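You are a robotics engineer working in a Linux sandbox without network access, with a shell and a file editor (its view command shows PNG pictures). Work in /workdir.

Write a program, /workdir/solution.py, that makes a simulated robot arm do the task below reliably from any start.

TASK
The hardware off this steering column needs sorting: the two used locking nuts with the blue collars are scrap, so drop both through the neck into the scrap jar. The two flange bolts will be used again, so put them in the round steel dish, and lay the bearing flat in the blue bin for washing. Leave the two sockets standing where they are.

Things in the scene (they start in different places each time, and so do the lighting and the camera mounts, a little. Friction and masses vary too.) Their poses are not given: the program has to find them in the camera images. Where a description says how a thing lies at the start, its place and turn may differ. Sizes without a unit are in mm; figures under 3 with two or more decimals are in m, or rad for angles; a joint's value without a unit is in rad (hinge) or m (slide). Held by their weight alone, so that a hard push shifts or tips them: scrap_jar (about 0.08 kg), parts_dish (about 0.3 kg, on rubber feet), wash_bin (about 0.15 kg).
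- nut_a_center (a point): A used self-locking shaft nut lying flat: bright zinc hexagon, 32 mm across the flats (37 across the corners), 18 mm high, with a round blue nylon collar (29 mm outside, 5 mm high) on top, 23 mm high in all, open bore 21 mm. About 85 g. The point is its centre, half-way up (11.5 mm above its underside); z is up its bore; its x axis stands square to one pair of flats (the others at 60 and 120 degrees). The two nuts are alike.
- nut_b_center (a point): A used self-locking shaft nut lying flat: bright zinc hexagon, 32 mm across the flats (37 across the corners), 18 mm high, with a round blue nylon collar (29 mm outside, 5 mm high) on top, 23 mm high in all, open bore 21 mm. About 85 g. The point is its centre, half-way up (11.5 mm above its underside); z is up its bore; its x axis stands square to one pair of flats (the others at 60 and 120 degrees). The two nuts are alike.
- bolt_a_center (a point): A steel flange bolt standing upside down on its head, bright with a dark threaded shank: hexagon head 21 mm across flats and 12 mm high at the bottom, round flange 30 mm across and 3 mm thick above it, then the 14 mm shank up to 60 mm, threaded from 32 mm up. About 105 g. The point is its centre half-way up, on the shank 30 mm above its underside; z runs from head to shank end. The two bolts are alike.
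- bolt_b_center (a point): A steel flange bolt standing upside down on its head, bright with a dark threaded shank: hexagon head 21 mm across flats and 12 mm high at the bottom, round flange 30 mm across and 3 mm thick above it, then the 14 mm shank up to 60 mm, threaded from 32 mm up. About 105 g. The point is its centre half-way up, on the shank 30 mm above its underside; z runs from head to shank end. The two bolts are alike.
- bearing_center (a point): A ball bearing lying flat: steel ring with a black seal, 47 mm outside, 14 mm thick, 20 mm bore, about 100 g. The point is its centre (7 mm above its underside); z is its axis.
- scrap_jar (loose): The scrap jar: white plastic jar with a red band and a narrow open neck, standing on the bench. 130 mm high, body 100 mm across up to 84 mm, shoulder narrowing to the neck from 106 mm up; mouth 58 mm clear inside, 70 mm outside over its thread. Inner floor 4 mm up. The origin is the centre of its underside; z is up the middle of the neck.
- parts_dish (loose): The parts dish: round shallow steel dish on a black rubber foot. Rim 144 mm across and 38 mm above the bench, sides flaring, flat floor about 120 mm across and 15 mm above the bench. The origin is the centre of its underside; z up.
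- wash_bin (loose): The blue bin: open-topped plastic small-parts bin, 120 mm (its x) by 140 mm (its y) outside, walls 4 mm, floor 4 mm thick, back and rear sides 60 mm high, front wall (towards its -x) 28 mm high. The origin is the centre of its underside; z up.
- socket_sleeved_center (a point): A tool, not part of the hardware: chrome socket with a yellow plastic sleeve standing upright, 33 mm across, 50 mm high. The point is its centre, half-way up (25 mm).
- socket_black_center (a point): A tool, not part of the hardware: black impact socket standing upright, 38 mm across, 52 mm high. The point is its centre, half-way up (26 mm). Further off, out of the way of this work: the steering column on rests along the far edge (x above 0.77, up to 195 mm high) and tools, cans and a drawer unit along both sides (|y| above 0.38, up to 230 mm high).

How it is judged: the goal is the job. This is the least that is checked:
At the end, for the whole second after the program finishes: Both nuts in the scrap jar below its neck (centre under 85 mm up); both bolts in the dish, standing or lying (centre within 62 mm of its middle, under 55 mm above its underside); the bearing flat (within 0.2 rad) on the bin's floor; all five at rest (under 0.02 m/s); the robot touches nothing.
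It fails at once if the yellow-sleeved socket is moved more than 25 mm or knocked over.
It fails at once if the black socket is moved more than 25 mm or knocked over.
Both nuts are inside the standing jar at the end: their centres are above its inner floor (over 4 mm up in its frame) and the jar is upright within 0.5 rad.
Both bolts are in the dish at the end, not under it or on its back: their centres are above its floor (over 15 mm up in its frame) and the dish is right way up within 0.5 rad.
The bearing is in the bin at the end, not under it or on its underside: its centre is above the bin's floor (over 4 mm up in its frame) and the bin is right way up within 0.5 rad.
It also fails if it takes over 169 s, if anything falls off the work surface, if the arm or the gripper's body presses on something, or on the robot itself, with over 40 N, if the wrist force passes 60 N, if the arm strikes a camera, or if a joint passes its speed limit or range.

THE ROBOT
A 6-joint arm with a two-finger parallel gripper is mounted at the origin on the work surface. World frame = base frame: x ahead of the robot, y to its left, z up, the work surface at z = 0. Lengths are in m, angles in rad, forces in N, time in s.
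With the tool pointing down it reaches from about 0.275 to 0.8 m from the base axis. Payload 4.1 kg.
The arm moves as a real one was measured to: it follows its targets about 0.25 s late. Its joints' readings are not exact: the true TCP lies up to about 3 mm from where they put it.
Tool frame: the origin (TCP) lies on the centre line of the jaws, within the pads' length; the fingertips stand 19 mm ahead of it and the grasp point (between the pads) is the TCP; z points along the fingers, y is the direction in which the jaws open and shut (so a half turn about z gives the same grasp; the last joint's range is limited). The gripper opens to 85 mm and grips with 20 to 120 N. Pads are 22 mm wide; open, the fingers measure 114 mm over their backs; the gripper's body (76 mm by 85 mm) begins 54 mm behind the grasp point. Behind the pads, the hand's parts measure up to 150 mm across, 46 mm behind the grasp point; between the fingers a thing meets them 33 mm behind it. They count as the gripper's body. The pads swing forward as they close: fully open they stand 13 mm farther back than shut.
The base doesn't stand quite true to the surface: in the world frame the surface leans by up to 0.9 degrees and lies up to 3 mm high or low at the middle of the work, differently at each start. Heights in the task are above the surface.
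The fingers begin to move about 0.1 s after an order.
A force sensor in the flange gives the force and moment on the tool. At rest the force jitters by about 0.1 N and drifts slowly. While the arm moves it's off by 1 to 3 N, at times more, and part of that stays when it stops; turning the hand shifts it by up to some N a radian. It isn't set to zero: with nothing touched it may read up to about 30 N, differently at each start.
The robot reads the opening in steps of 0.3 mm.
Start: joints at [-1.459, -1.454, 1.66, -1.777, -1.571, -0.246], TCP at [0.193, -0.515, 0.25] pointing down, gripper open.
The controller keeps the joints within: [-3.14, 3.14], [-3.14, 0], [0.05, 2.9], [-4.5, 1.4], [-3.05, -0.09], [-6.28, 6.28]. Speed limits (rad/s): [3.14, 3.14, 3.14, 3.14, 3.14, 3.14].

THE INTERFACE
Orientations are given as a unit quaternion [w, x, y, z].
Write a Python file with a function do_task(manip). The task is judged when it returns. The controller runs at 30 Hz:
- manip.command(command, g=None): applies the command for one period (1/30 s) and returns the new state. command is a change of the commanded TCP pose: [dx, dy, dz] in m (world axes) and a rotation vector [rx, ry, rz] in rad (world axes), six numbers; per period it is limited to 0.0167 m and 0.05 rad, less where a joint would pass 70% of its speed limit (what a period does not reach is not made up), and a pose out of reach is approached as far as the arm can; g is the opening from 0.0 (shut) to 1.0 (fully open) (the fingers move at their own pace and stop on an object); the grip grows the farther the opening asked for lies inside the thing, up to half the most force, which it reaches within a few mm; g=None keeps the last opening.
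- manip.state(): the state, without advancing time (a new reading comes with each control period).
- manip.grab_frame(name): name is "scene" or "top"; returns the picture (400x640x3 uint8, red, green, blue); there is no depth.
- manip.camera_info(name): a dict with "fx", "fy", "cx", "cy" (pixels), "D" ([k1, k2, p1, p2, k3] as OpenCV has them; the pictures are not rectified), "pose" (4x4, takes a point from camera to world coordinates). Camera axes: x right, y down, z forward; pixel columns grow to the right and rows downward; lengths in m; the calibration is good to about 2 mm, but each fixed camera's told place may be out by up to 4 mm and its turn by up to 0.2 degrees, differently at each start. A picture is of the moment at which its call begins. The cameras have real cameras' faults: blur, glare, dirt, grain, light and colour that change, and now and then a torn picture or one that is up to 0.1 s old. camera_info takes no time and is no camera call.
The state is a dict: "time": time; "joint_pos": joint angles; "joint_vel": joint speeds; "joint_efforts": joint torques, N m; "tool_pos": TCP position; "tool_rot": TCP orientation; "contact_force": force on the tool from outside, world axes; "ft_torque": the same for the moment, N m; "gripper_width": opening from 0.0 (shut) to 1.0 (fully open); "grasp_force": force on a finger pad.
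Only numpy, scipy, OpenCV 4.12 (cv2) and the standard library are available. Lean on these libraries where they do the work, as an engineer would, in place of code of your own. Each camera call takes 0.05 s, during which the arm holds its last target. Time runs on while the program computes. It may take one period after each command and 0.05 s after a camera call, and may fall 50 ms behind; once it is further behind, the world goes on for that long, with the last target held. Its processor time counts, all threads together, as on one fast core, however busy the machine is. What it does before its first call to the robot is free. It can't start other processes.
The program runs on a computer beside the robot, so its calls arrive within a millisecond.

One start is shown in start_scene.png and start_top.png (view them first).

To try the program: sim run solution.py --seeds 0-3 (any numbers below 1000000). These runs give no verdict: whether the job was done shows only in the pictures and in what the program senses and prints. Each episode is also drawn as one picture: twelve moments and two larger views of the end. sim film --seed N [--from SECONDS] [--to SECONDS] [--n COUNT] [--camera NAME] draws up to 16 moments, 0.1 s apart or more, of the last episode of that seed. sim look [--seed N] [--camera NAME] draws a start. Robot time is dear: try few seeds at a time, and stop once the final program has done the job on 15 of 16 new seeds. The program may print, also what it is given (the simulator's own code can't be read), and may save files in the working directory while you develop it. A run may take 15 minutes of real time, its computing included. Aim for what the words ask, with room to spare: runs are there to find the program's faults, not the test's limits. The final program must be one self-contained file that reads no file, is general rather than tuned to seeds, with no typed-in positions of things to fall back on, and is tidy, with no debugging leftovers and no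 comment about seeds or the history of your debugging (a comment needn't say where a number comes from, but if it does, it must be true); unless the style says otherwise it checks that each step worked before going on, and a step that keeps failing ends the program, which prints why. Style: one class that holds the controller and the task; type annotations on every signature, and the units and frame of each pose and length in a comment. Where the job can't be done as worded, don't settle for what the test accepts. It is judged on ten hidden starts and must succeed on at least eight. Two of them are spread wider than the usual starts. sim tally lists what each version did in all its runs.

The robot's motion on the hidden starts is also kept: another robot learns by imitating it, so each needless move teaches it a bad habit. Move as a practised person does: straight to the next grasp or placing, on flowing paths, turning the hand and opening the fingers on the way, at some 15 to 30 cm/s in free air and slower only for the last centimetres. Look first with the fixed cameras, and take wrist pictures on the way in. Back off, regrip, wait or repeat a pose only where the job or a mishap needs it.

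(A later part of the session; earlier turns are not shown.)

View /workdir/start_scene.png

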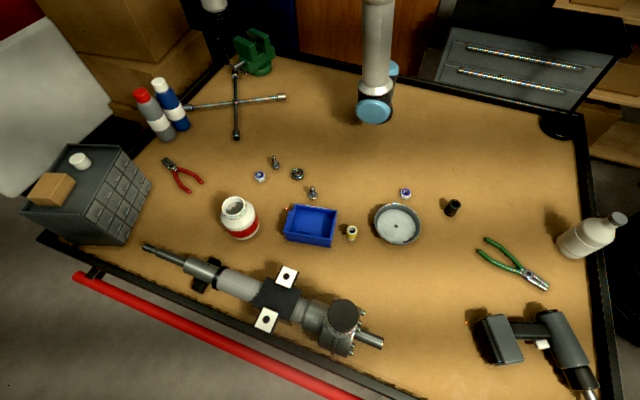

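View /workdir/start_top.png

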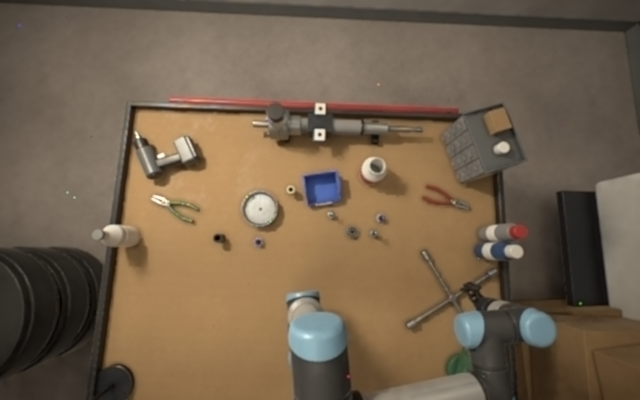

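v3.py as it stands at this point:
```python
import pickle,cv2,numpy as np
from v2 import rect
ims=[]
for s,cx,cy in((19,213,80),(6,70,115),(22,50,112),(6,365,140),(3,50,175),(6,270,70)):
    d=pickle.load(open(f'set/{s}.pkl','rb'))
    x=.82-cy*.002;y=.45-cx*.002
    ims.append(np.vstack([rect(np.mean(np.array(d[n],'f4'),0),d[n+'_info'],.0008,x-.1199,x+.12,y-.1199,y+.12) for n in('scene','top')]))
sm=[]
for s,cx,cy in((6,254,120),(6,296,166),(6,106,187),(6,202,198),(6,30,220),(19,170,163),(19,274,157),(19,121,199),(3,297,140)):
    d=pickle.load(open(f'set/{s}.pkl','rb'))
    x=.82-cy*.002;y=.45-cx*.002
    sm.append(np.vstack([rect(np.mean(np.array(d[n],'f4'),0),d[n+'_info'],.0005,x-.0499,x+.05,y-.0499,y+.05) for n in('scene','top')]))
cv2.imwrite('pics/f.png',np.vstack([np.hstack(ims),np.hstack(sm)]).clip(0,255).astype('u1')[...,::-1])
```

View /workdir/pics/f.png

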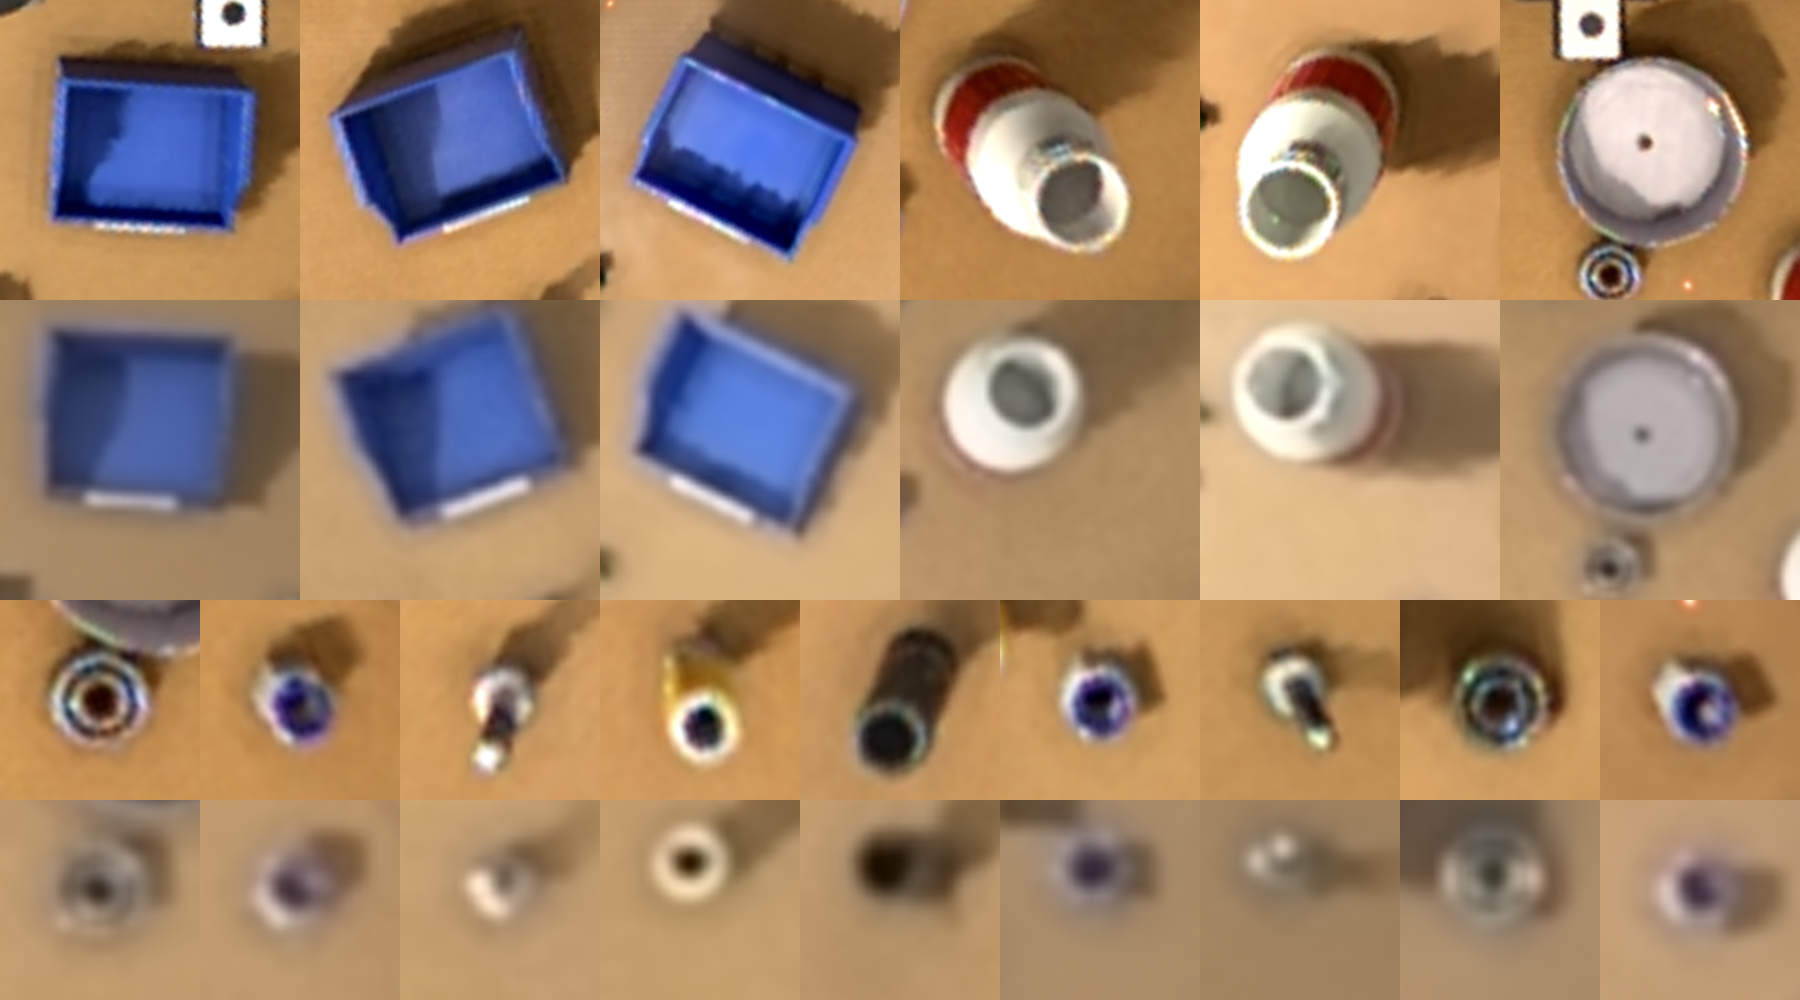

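```bash
cd /workdir; cat > per.py <<'E'
import pickle,cv2,numpy as np,sys,time,os
from scipy import optimize
cv2.setNumThreads(1)
RES=.002; X0,X1,Y0,Y1=.10,.90,-.68,.68
# layer: z0,r0,z1,r1 (mm), look ; negative... 
SH={
'nut':[(0,17.2,18,17.2),(18,17.2,18,17.2),(18,14.5,23,14.5),(23,10.5,23,10.5)],
'bolt':[(0,11.5,12,11.5),(12,15,15,15),(15,7,60,7),(60,7,60,7)],
'bearing':[(0,23.5,14,23.5),(14,23.5,14,23.5),(14,19.5,14,19.5),(14,14,14,14),(14,10,14,10)],
'yellow':[(0,15,8,15),(8,16.5,44,16.5),(44,15,50,15),(50,9,50,9)],
'black':[(0,19,52,19),(52,19,52,19),(52,14,52,14)],
'jar':[(0,50,18,50),(18,50,66,50),(66,50,84,50),(84,50,106,33),(106,34,130,34),(130,33,130,33),(130,29,130,29),(106,29,106,29,-1)],
'dish':[(12,62,38,72),(38,72,38,72),(38,69,38,69),(15,60,15,60,-1),(15,4,15,4)],
}
BIN=np.array([(x,y,z) for y in(-70,70) for x,z in((-60,0),(60,0),(60,60),(-25,60),(-60,28))])*1e-3
LOOK0={'nut':[(0,1,0),(.3,1,0),(-.5,2,-1),(-1,1.5,-.5)],'bolt':[(-.5,.5,0),(0,1,0),(-.5,.7,0),(.3,1,0)],
'bearing':[(-.5,.7,0),(0,1,0),(-1,1,0),(0,1,0),(-1,.3,0)],'yellow':[(0,.7,0),(.3,-.5,1),(.6,1,0),(-1,.5,0)],'black':[(-1.5,.3,0),(-1.2,.3,0),(-1.5,.3,0)],
'jar':[(.2,.7,0),(-.5,-.3,-1),(.3,1,0),(.7,1,0),(.4,1,0),(.7,1,0),(.3,1,0),(-.3,1,0)],'dish':[(-.5,1,0),(0,1,0),(-.3,1,0),(.2,1,0),(-1,1,0)],'bin':[(-.4,2.5,-.7)]}
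LOOK={c:{k:np.array(v,'f4')*[1,1,1] for k,v in LOOK0.items()} for c in('scene','top')}
if os.path.exists('look.pkl'): LOOK=pickle.load(open('look.pkl','rb'))
BLUR={'scene':(1.8,2.5,3.),'top':(3.,5.,7.)}
GAIN={'scene':(1,1,1),'top':(1,1,1)}
HP=(8.,16.,16.)
CAMS=('scene','top')
def rect(img,info):
    K=np.array([[info['fx'],0,info['cx']],[0,info['fy'],info['cy']],[0,0,1]])
    T=np.linalg.inv(info['pose'])
    H=K@T[:3][:,[0,1,3]]@np.array([[RES,0,X0],[0,RES,Y0],[0,0,1]])
    return cv2.warpPerspective(img,H,(round((X1-X0)/RES),round((Y1-Y0)/RES)),flags=cv2.INTER_CUBIC|cv2.WARP_INVERSE_MAP,borderMode=cv2.BORDER_REPLICATE).clip(0,255)
def feat(r):
    sm=cv2.resize(r,None,fx=.25,fy=.25,interpolation=cv2.INTER_AREA)
    b=cv2.medianBlur(sm.round().astype('u1'),35).astype('f4')
    # second pass on bench pixels only
    for it in range(2):
        d=np.linalg.norm(sm/(sm.sum(-1,keepdims=True)+3)-b/(b.sum(-1,keepdims=True)+3),axis=-1)
        l=np.log((sm.sum(-1)+10)/(b.sum(-1)+10))
        w=(np.exp(-(d/.03)**2-(l/.25)**2)).astype('f4')[...,None]
        b=(cv2.GaussianBlur(sm*w,(0,0),5)+.02*b)/(cv2.GaussianBlur(w,(0,0),5)[...,None]+.02)
    b=cv2.resize(b,r.shape[1::-1])+.5
    S=r.sum(-1);B=b.sum(-1)
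    L=np.log((S+.25*B)/(1.25*B))
    c=(r-b*(S/B)[...,None])/(S+.3*B)[...,None]
    return np.dstack([L,(c[...,2]-c[...,0])*4,(c[...,1]-(c[...,0]+c[...,2])/2)*8]).astype('f4')
def hp(f,big=False):
    return np.dstack([f[...,i]-cv2.GaussianBlur(f[...,i],(0,0),HP[i]*1e-3/RES,borderType=cv2.BORDER_REPLICATE) for i in range(3)])
ANG=np.linspace(0,2*np.pi,32,endpoint=False);CIR=np.c_[np.cos(ANG),np.sin(ANG),0*ANG]
def outlines(kind,pose,eye):
    if kind=='bin':
        c,s=np.cos(pose[2]),np.sin(pose[2]); sets=[BIN@np.array([[c,s,0],[-s,c,0],[0,0,1]])]
    else: sets=[np.vstack([CIR*l[1]+[0,0,l[0]],CIR*l[3]+[0,0,l[2]]])*1e-3 for l in SH[kind]]
    out=[]
    for p in sets:
        p=p+[pose[0],pose[1],0]
        g=eye[:2]+(p[:,:2]-eye[:2])*(eye[2]/(eye[2]-p[:,2:]))
        out.append((g-[X0,Y0])/RES)
    return out
def labels(kind,pose,eye,pad=9):
    o=outlines(kind,pose,eye);a=np.vstack(o)
    lo=np.floor(a.min(0)).astype(int)-pad;sz=np.ceil(a.max(0)).astype(int)+pad-lo
    S=4 if kind not in('bin','jar','dish') else 2
    im=np.zeros((sz[1]*S,sz[0]*S),'u1')
    for i,g in enumerate(o):
        h=cv2.convexHull(np.round(((g-lo+.5)*S-.5)*16).astype('i4'))
        if kind!='bin' and len(SH[kind][i])>4:
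            m=cv2.fillConvexPoly(np.zeros_like(im),h,1,shift=4); im[(m>0)&(im==i)]=i+1
        else: cv2.fillConvexPoly(im,h,i+1,shift=4)
    return im,lo,sz
def blur(t,cam):
    return np.dstack([cv2.GaussianBlur(t[...,i],(0,0),BLUR[cam][i]*1e-3/RES) for i in range(3)])
def templ(kind,pose,cam,eye):
    im,lo,sz=labels(kind,pose,eye)
    lut=np.vstack([[0,0,0,0],np.c_[LOOK[cam][kind],np.ones(len(LOOK[cam][kind]))]]).astype('f4')
    t=cv2.resize(lut[im],tuple(sz),interpolation=cv2.INTER_AREA)
    return blur(t[...,:3],cam),t[...,3],lo
def crop(a,lo,sz):
    out=np.zeros((sz[1],sz[0])+a.shape[2:],a.dtype)
    x0,y0=max(lo[0],0),max(lo[1],0);x1,y1=min(lo[0]+sz[0],a.shape[1]),min(lo[1]+sz[1],a.shape[0])
    if x1>x0 and y1>y0: out[y0-lo[1]:y1-lo[1],x0-lo[0]:x1-lo[0]]=a[y0:y1,x0:x1]
    return out
EPS={'scene':.05,'top':.02}
def match(V,kind,pose,R):
    t,m,lo=templ(kind,pose,V['cam'],V['eye']); g=np.array(GAIN[V['cam']],'f4')
    t=hp(t)*g
    w=cv2.GaussianBlur(cv2.dilate(m,cv2.getStructuringElement(cv2.MORPH_ELLIPSE,(9,9))),(0,0),1.5)
    sz=np.array(m.shape[::-1])+2*R
    f=crop(V['f'],lo-R,sz)*g;vis=crop(V['vis'],lo-R,sz)
    cc=lambda a,b:cv2.matchTemplate(a,b,cv2.TM_CCORR)
    tt=(t*t).sum(-1)*w
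    num=cc(f*vis[...,None],t*w[...,None]); ff=cc((f*f).sum(-1)*vis,w)+EPS[V['cam']]**2*w.sum(); seen=np.clip(cc(vis,tt)/tt.sum(),1e-3,1)
    return num/np.sqrt(ff*tt.sum()*np.maximum(seen,.3)),seen
def peak(s):
    j,i=np.unravel_index(s[1:-1,1:-1].argmax(),(s.shape[0]-2,s.shape[1]-2));j+=1;i+=1
    d=lambda a,b,c:np.clip((a-c)/min(2*(a-2*b+c),-1e-9),-1,1)
    return np.array([i+d(*s[j,i-1:i+2]),j+d(*s[j-1:j+2,i])])-(np.array(s.shape[::-1])-1)/2,s[j,i]
def dense(V,kind,R,yaw=None):
    H,W=V['vis'].shape;out=np.zeros((H,W),'f4');seen=np.zeros((H,W),'f4');n=2*R+1
    for j in range(0,H,n):
        for i in range(0,W,n):
            if not ZONE[j:j+n,i:i+n].any():continue
            x,y=X0+(i+R)*RES,Y0+(j+R)*RES
            s,v=match(V,kind,(x,y,0),R)
            o=out[j:j+n,i:i+n];o[:]=s[:o.shape[0],:o.shape[1]];seen[j:j+n,i:i+n]=v[:o.shape[0],:o.shape[1]]
    return out,seen
XX,YY=np.meshgrid(X0+RES*np.arange(400),Y0+RES*np.arange(680))
ZONE=(np.hypot(XX,YY)>.3)&(np.hypot(XX,YY)<.8)&(XX>.2)&(XX<.76)&(abs(YY)<.56)
def refine(V,kind,pose,R=7):
    pose=np.array(pose,float)
    for r in(R,2):
        s,v=match(V,kind,pose,r);d,sc=peak(s*np.sqrt(v));pose[:2]+=d*RES/ (V['eye'][2]/(V['eye'][2]-HM[kind]))
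    return pose,sc,v[2,2]
HM={'nut':.018,'bolt':.025,'bearing':.012,'yellow':.035,'black':.03,'jar':.09,'dish':.025,'bin':.035}
def hide(V,kind,pose):
    m=np.zeros(V['vis'].shape,'u1')
    for g in outlines(kind,pose,V['eye']): cv2.fillConvexPoly(m,cv2.convexHull(np.round(g).astype('i4')),1)
    k=5 if V['cam']=='scene' else 7
    m=cv2.dilate(m,cv2.getStructuringElement(cv2.MORPH_ELLIPSE,(k,k)))
    V['vis'][m>0]=0
def rehp(V):
    v=V['vis'];f=V['raw']
    V['f']=np.dstack([f[...,i]-cv2.GaussianBlur(f[...,i]*v,(0,0),HP[i]*1e-3/RES)/(cv2.GaussianBlur(v,(0,0),HP[i]*1e-3/RES)+.05) for i in range(3)])
def views(d):
    Vs=[]
    for c in CAMS:
        r=rect(np.median(np.array(d[c],'f4'),0),d[c+'_info']);f=feat(r)
        V=dict(cam=c,eye=d[c+'_info']['pose'][:3,3],img=r,raw=f,vis=np.ones(f.shape[:2],'f4'));rehp(V);Vs.append(V)
    return Vs
K7=cv2.getStructuringElement(cv2.MORPH_ELLIPSE,(7,7))
def joint(Vs,kind,R):
    a=[dense(V,kind,R) for V in Vs]
    return sum(cv2.GaussianBlur(cv2.dilate(s*v,K7),(0,0),1) for s,v in a)/np.maximum(sum(v for s,v in a),1.2)*ZONE
def detect(d):
    Vs=views(d);res=[]
    b=sum(cv2.GaussianBlur(V['raw'][...,1]-V['raw'][...,2],(0,0),15) for V in Vs[1:])*ZONE
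    b=sum(cv2.GaussianBlur((V['img'][...,2]-V['img'][...,0])/(V['img'].sum(-1)+20),(0,0),15) for V in Vs)-9*~ZONE
    j,i=np.unravel_index(b.argmax(),b.shape);p=[XX[j,i],YY[j,i]]
    yaws=np.arange(-1.5,1.6,.15)
    sc=[sum(match(V,'bin',p+[y],18)[0].max() for V in Vs) for y in yaws];y=yaws[np.argmax(sc)]
    ps=[refine(V,'bin',p+[y],18)[0] for V in Vs]
    y=optimize.minimize_scalar(lambda y:-sum(peak(match(V,'bin',[*q[:2],y],3)[0])[1] for V,q in zip(Vs,ps)),bounds=(y-.15,y+.15),options=dict(xatol=.01)).x
    fits=[refine(V,'bin',[*q[:2],y],3) for V,q in zip(Vs,ps)];res.append(('bin',max(sc)/2,0,fits))
    for V,f in zip(Vs,fits):hide(V,'bin',f[0]);rehp(V)
    for kind in('jar','dish'):
        s=joint(Vs,kind,40);j,i=np.unravel_index(s.argmax(),s.shape)
        fits=[refine(V,kind,(XX[j,i],YY[j,i],0),10) for V in Vs]
        res.append((kind,s[j,i],(s*(np.hypot(XX-XX[j,i],YY-YY[j,i])>.1)).max(),fits))
        for V,f in zip(Vs,fits):hide(V,kind,f[0]);rehp(V)
    kinds=['nut','bolt','bearing','yellow','black']
    maps=np.array([joint(Vs,k,30) for k in kinds]);best=maps.max(0)
    rad={'bin':.06,'jar':.05,'dish':.07}
    for k,_,_,f in res: best[np.hypot(XX-f[1][0][0],YY-f[1][0][1])<rad[k]+.01]=0
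    c=[];tab=[]
    for n in range(14):
        j,i=np.unravel_index(best.argmax(),best.shape);dd=np.hypot(XX-XX[j,i],YY-YY[j,i]);best[dd<.034]=0
        mm=maps[:,dd<.012];ii=mm.argmax(1);c.append(np.c_[XX[dd<.012][ii],YY[dd<.012][ii]]);tab.append(mm.max(1))
    tab=np.array(tab);slots=[0,0,1,1,2,3,4]
    r,q=optimize.linear_sum_assignment(-tab[:,slots].T);tot=tab[q,slots].sum()
    for s,n in zip(slots,q):
        t2=tab.copy();t2[n,s]=-9;r2,q2=optimize.linear_sum_assignment(-t2[:,slots].T)
        res.append((kinds[s],tab[n,s],tab[n,s]-(tot-t2[q2,slots].sum()),[refine(V,kinds[s],(*c[n][s],0)) for V in Vs]))
    return Vs,res
COL={'nut':(0,0,255),'bolt':(0,255,0),'bearing':(255,0,255),'yellow':(255,255,0),'black':(255,0,0),'jar':(0,255,255),'dish':(0,255,255),'bin':(255,255,255)}
def draw(Vs,res,s):
    o=[]
    for ci,V in enumerate(Vs):
        im=(V['img']*(130/np.median(V['img'][...,0]))).clip(0,255).astype('u1').copy()
        for k,_,_,f in res:
            g=np.vstack(outlines(k,f[ci][0],V['eye']));g=g+(g-g.mean(0))/np.linalg.norm(g-g.mean(0),axis=1)[:,None]*2
            cv2.polylines(im,[cv2.convexHull(np.round(g*16).astype('i4'))],True,COL[k],1,cv2.LINE_AA,4)
        im=im.transpose(1,0,2)[::-1,::-1][50:340,80:600].copy();cv2.putText(im,str(s),(5,20),0,.7,(255,255,255),2);o.append(im)
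    return np.hstack(o)
def one(s):
    t=time.process_time();Vs,res=detect(pickle.load(open(f'set/{s}.pkl','rb')));return s,res,draw(Vs,res,s),time.process_time()-t
def seeds(): return sorted(int(f[:-4]) for f in os.listdir('set'))
if __name__=='__main__':
    from multiprocessing import Pool
    out=Pool(4).map(one,seeds())
    for s,res,_,t in out: print(s,'%.1fs'%t,' '.join('%s %.2f/%.2f'%(k[:3],a,b) for k,a,b,_ in res))
    pickle.dump({s:r for s,r,_,_ in out},open('res.pkl','wb'))
    ims=[o[2] for o in out]
    for g in range(0,len(ims),12):
        a=ims[g:g+12];a+=[0*a[0]]*(12-len(a))
        cv2.imwrite(f'pics/d{g//12}.png',np.hstack([np.vstack(a[:6]),np.vstack(a[6:])])[...,::-1])
E
export OMP_NUM_THREADS=1 OPENBLAS_NUM_THREADS=1; python3 per.py
```

View /workdir/pics/d0.png

View /workdir/pics/d1.png

```text
0 3.9s bin 0.68/0.00 jar 0.66/0.28 dis 0.57/0.21 nut 0.81/0.51 nut 0.79/0.51 bol 0.64/0.58 bol 0.58/0.58 bea 0.58/0.29 yel 0.72/0.38 bla 0.55/0.24
1 3.6s bin 0.73/0.00 jar 0.71/0.27 dis 0.60/0.18 nut 0.84/0.44 nut 0.78/0.44 bol 0.72/0.45 bol 0.65/0.45 bea 0.55/0.31 yel 0.64/0.23 bla 0.48/0.25
2 3.8s bin 0.63/0.00 jar 0.76/0.33 dis 0.55/0.17 nut 0.80/0.41 nut 0.76/0.41 bol 0.64/0.45 bol 0.57/0.45 bea 0.49/0.28 yel 0.57/0.38 bla 0.38/0.21
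3 3.6s bin 0.56/0.00 jar 0.77/0.26 dis 0.60/0.17 nut 0.78/0.51 nut 0.76/0.51 bol 0.70/0.54 bol 0.57/0.54 bea 0.50/0.31 yel 0.64/0.34 bla 0.38/0.27
4 3.6s bin 0.62/0.00 jar 0.78/0.33 dis 0.54/0.19 nut 0.72/0.46 nut 0.71/0.46 bol 0.72/0.47 bol 0.66/0.47 bea 0.55/0.27 yel 0.58/0.22 bla 0.39/0.20
5 3.6s bin 0.66/0.00 jar 0.80/0.21 dis 0.50/0.22 nut 0.82/0.64 nut 0.81/0.59 bol 0.66/0.44 bol 0.65/0.44 bea 0.40/0.33 yel 0.75/0.38 bla 0.63/0.23
6 3.8s bin 0.61/0.00 jar 0.74/0.25 dis 0.59/0.22 nut 0.80/0.48 nut 0.79/0.48 bol 0.72/0.45 bol 0.68/0.45 bea 0.62/0.23 yel 0.65/0.22 bla 0.45/0.23
7 3.6s bin 0.57/0.00 jar 0.75/0.27 dis 0.52/0.23 nut 0.72/0.48 nut 0.71/0.48 bol 0.64/0.53 bol 0.59/0.53 bea 0.51/0.28 yel 0.62/0.28 bla 0.42/0.23
8 3.7s bin 0.63/0.00 jar 0.74/0.29 dis 0.69/0.17 nut 0.80/0.45 nut 0.78/0.45 bol 0.76/0.46 bol 0.75/0.46 bea 0.65/0.23 yel 0.66/0.24 bla 0.36/0.24
9 3.6s bin 0.66/0.00 jar 0.77/0.28 dis 0.55/0.16 nut 0.74/0.40 nut 0.72/0.40 bol 0.59/0.42 bol 0.59/0.42 bea 0.54/0.23 yel 0.68/0.21 bla 0.43/0.23
10 3.6s bin 0.66/0.00 jar 0.78/0.31 dis 0.63/0.18 nut 0.82/0.45 nut 0.80/0.42 bol 0.74/0.45 bol 0.71/0.45 bea 0.51/0.27 yel 0.66/0.32 bla 0.45/0.25
11 3.4s bin 0.60/0.00 jar 0.72/0.29 dis 0.62/0.16 nut 0.78/0.42 nut 0.74/0.39 bol 0.62/0.40 bol 0.54/0.40 bea 0.34/0.28 yel 0.70/0.21 bla 0.50/0.24
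12 3.6s bin 0.64/0.00 jar 0.74/0.28 dis 0.58/0.21 nut 0.80/0.45 nut 0.74/0.45 bol 0.76/0.48 bol 0.72/0.48 bea 0.57/0.25 yel 0.67/0.26 bla 0.46/0.35
13 3.4s bin 0.71/0.00 jar 0.80/0.35 dis 0.58/0.18 nut 0.83/0.44 nut 0.83/0.44 bol 0.75/0.49 bol 0.63/0.49 bea 0.61/0.24 yel 0.69/0.33 bla 0.65/0.28
14 3.7s bin 0.65/0.00 jar 0.73/0.27 dis 0.54/0.17 nut 0.78/0.62 nut 0.76/0.60 bol 0.66/0.60 bol 0.62/0.60 bea 0.40/0.34 yel 0.70/0.36 bla 0.49/0.26
15 3.6s bin 0.72/0.00 jar 0.54/0.30 dis 0.64/0.20 nut 0.82/0.43 nut 0.78/0.43 bol 0.76/0.44 bol 0.72/0.44 bea 0.56/0.26 yel 0.61/0.26 bla 0.52/0.24
16 3.5s bin 0.72/0.00 jar 0.63/0.25 dis 0.59/0.17 nut 0.78/0.48 nut 0.68/0.43 bol 0.61/0.47 bol 0.49/0.47 bea 0.62/0.30 yel 0.63/0.23 bla 0.45/0.24
17 3.4s bin 0.66/0.00 jar 0.69/0.26 dis 0.61/0.25 nut 0.84/0.47 nut 0.77/0.44 bol 0.68/0.43 bol 0.60/0.43 bea 0.60/0.26 yel 0.68/0.37 bla 0.48/0.26
18 3.4s bin 0.65/0.00 jar 0.77/0.30 dis 0.60/0.19 nut 0.78/0.46 nut 0.77/0.44 bol 0.56/0.52 bol 0.52/0.52 bea 0.35/0.29 yel 0.70/0.33 bla 0.48/0.22
19 3.5s bin 0.61/0.00 jar 0.71/0.25 dis 0.62/0.16 nut 0.80/0.39 nut 0.80/0.40 bol 0.72/0.46 bol 0.67/0.46 bea 0.53/0.27 yel 0.57/0.22 bla 0.57/0.39
20 3.5s bin 0.50/0.00 jar 0.72/0.31 dis 0.60/0.23 nut 0.72/0.43 nut 0.68/0.43 bol 0.70/0.44 bol 0.62/0.44 bea 0.55/0.23 yel 0.63/0.32 bla 0.58/0.24
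21 3.5s bin 0.59/0.00 jar 0.70/0.28 dis 0.47/0.17 nut 0.74/0.41 nut 0.74/0.48 bol 0.63/0.46 bol 0.48/0.46 bea 0.52/0.26 yel 0.62/0.29 bla 0.48/0.35
22 3.6s bin 0.63/0.00 jar 0.77/0.22 dis 0.59/0.19 nut 0.80/0.41 nut 0.78/0.41 bol 0.71/0.44 bol 0.64/0.44 bea 0.58/0.24 yel 0.74/0.24 bla 0.56/0.22
23 3.4s bin 0.58/0.00 jar 0.79/0.32 dis 0.61/0.22 nut 0.77/0.42 nut 0.73/0.41 bol 0.67/0.41 bol 0.66/0.41 bea 0.56/0.25 yel 0.63/0.25 bla 0.39/0.24
```

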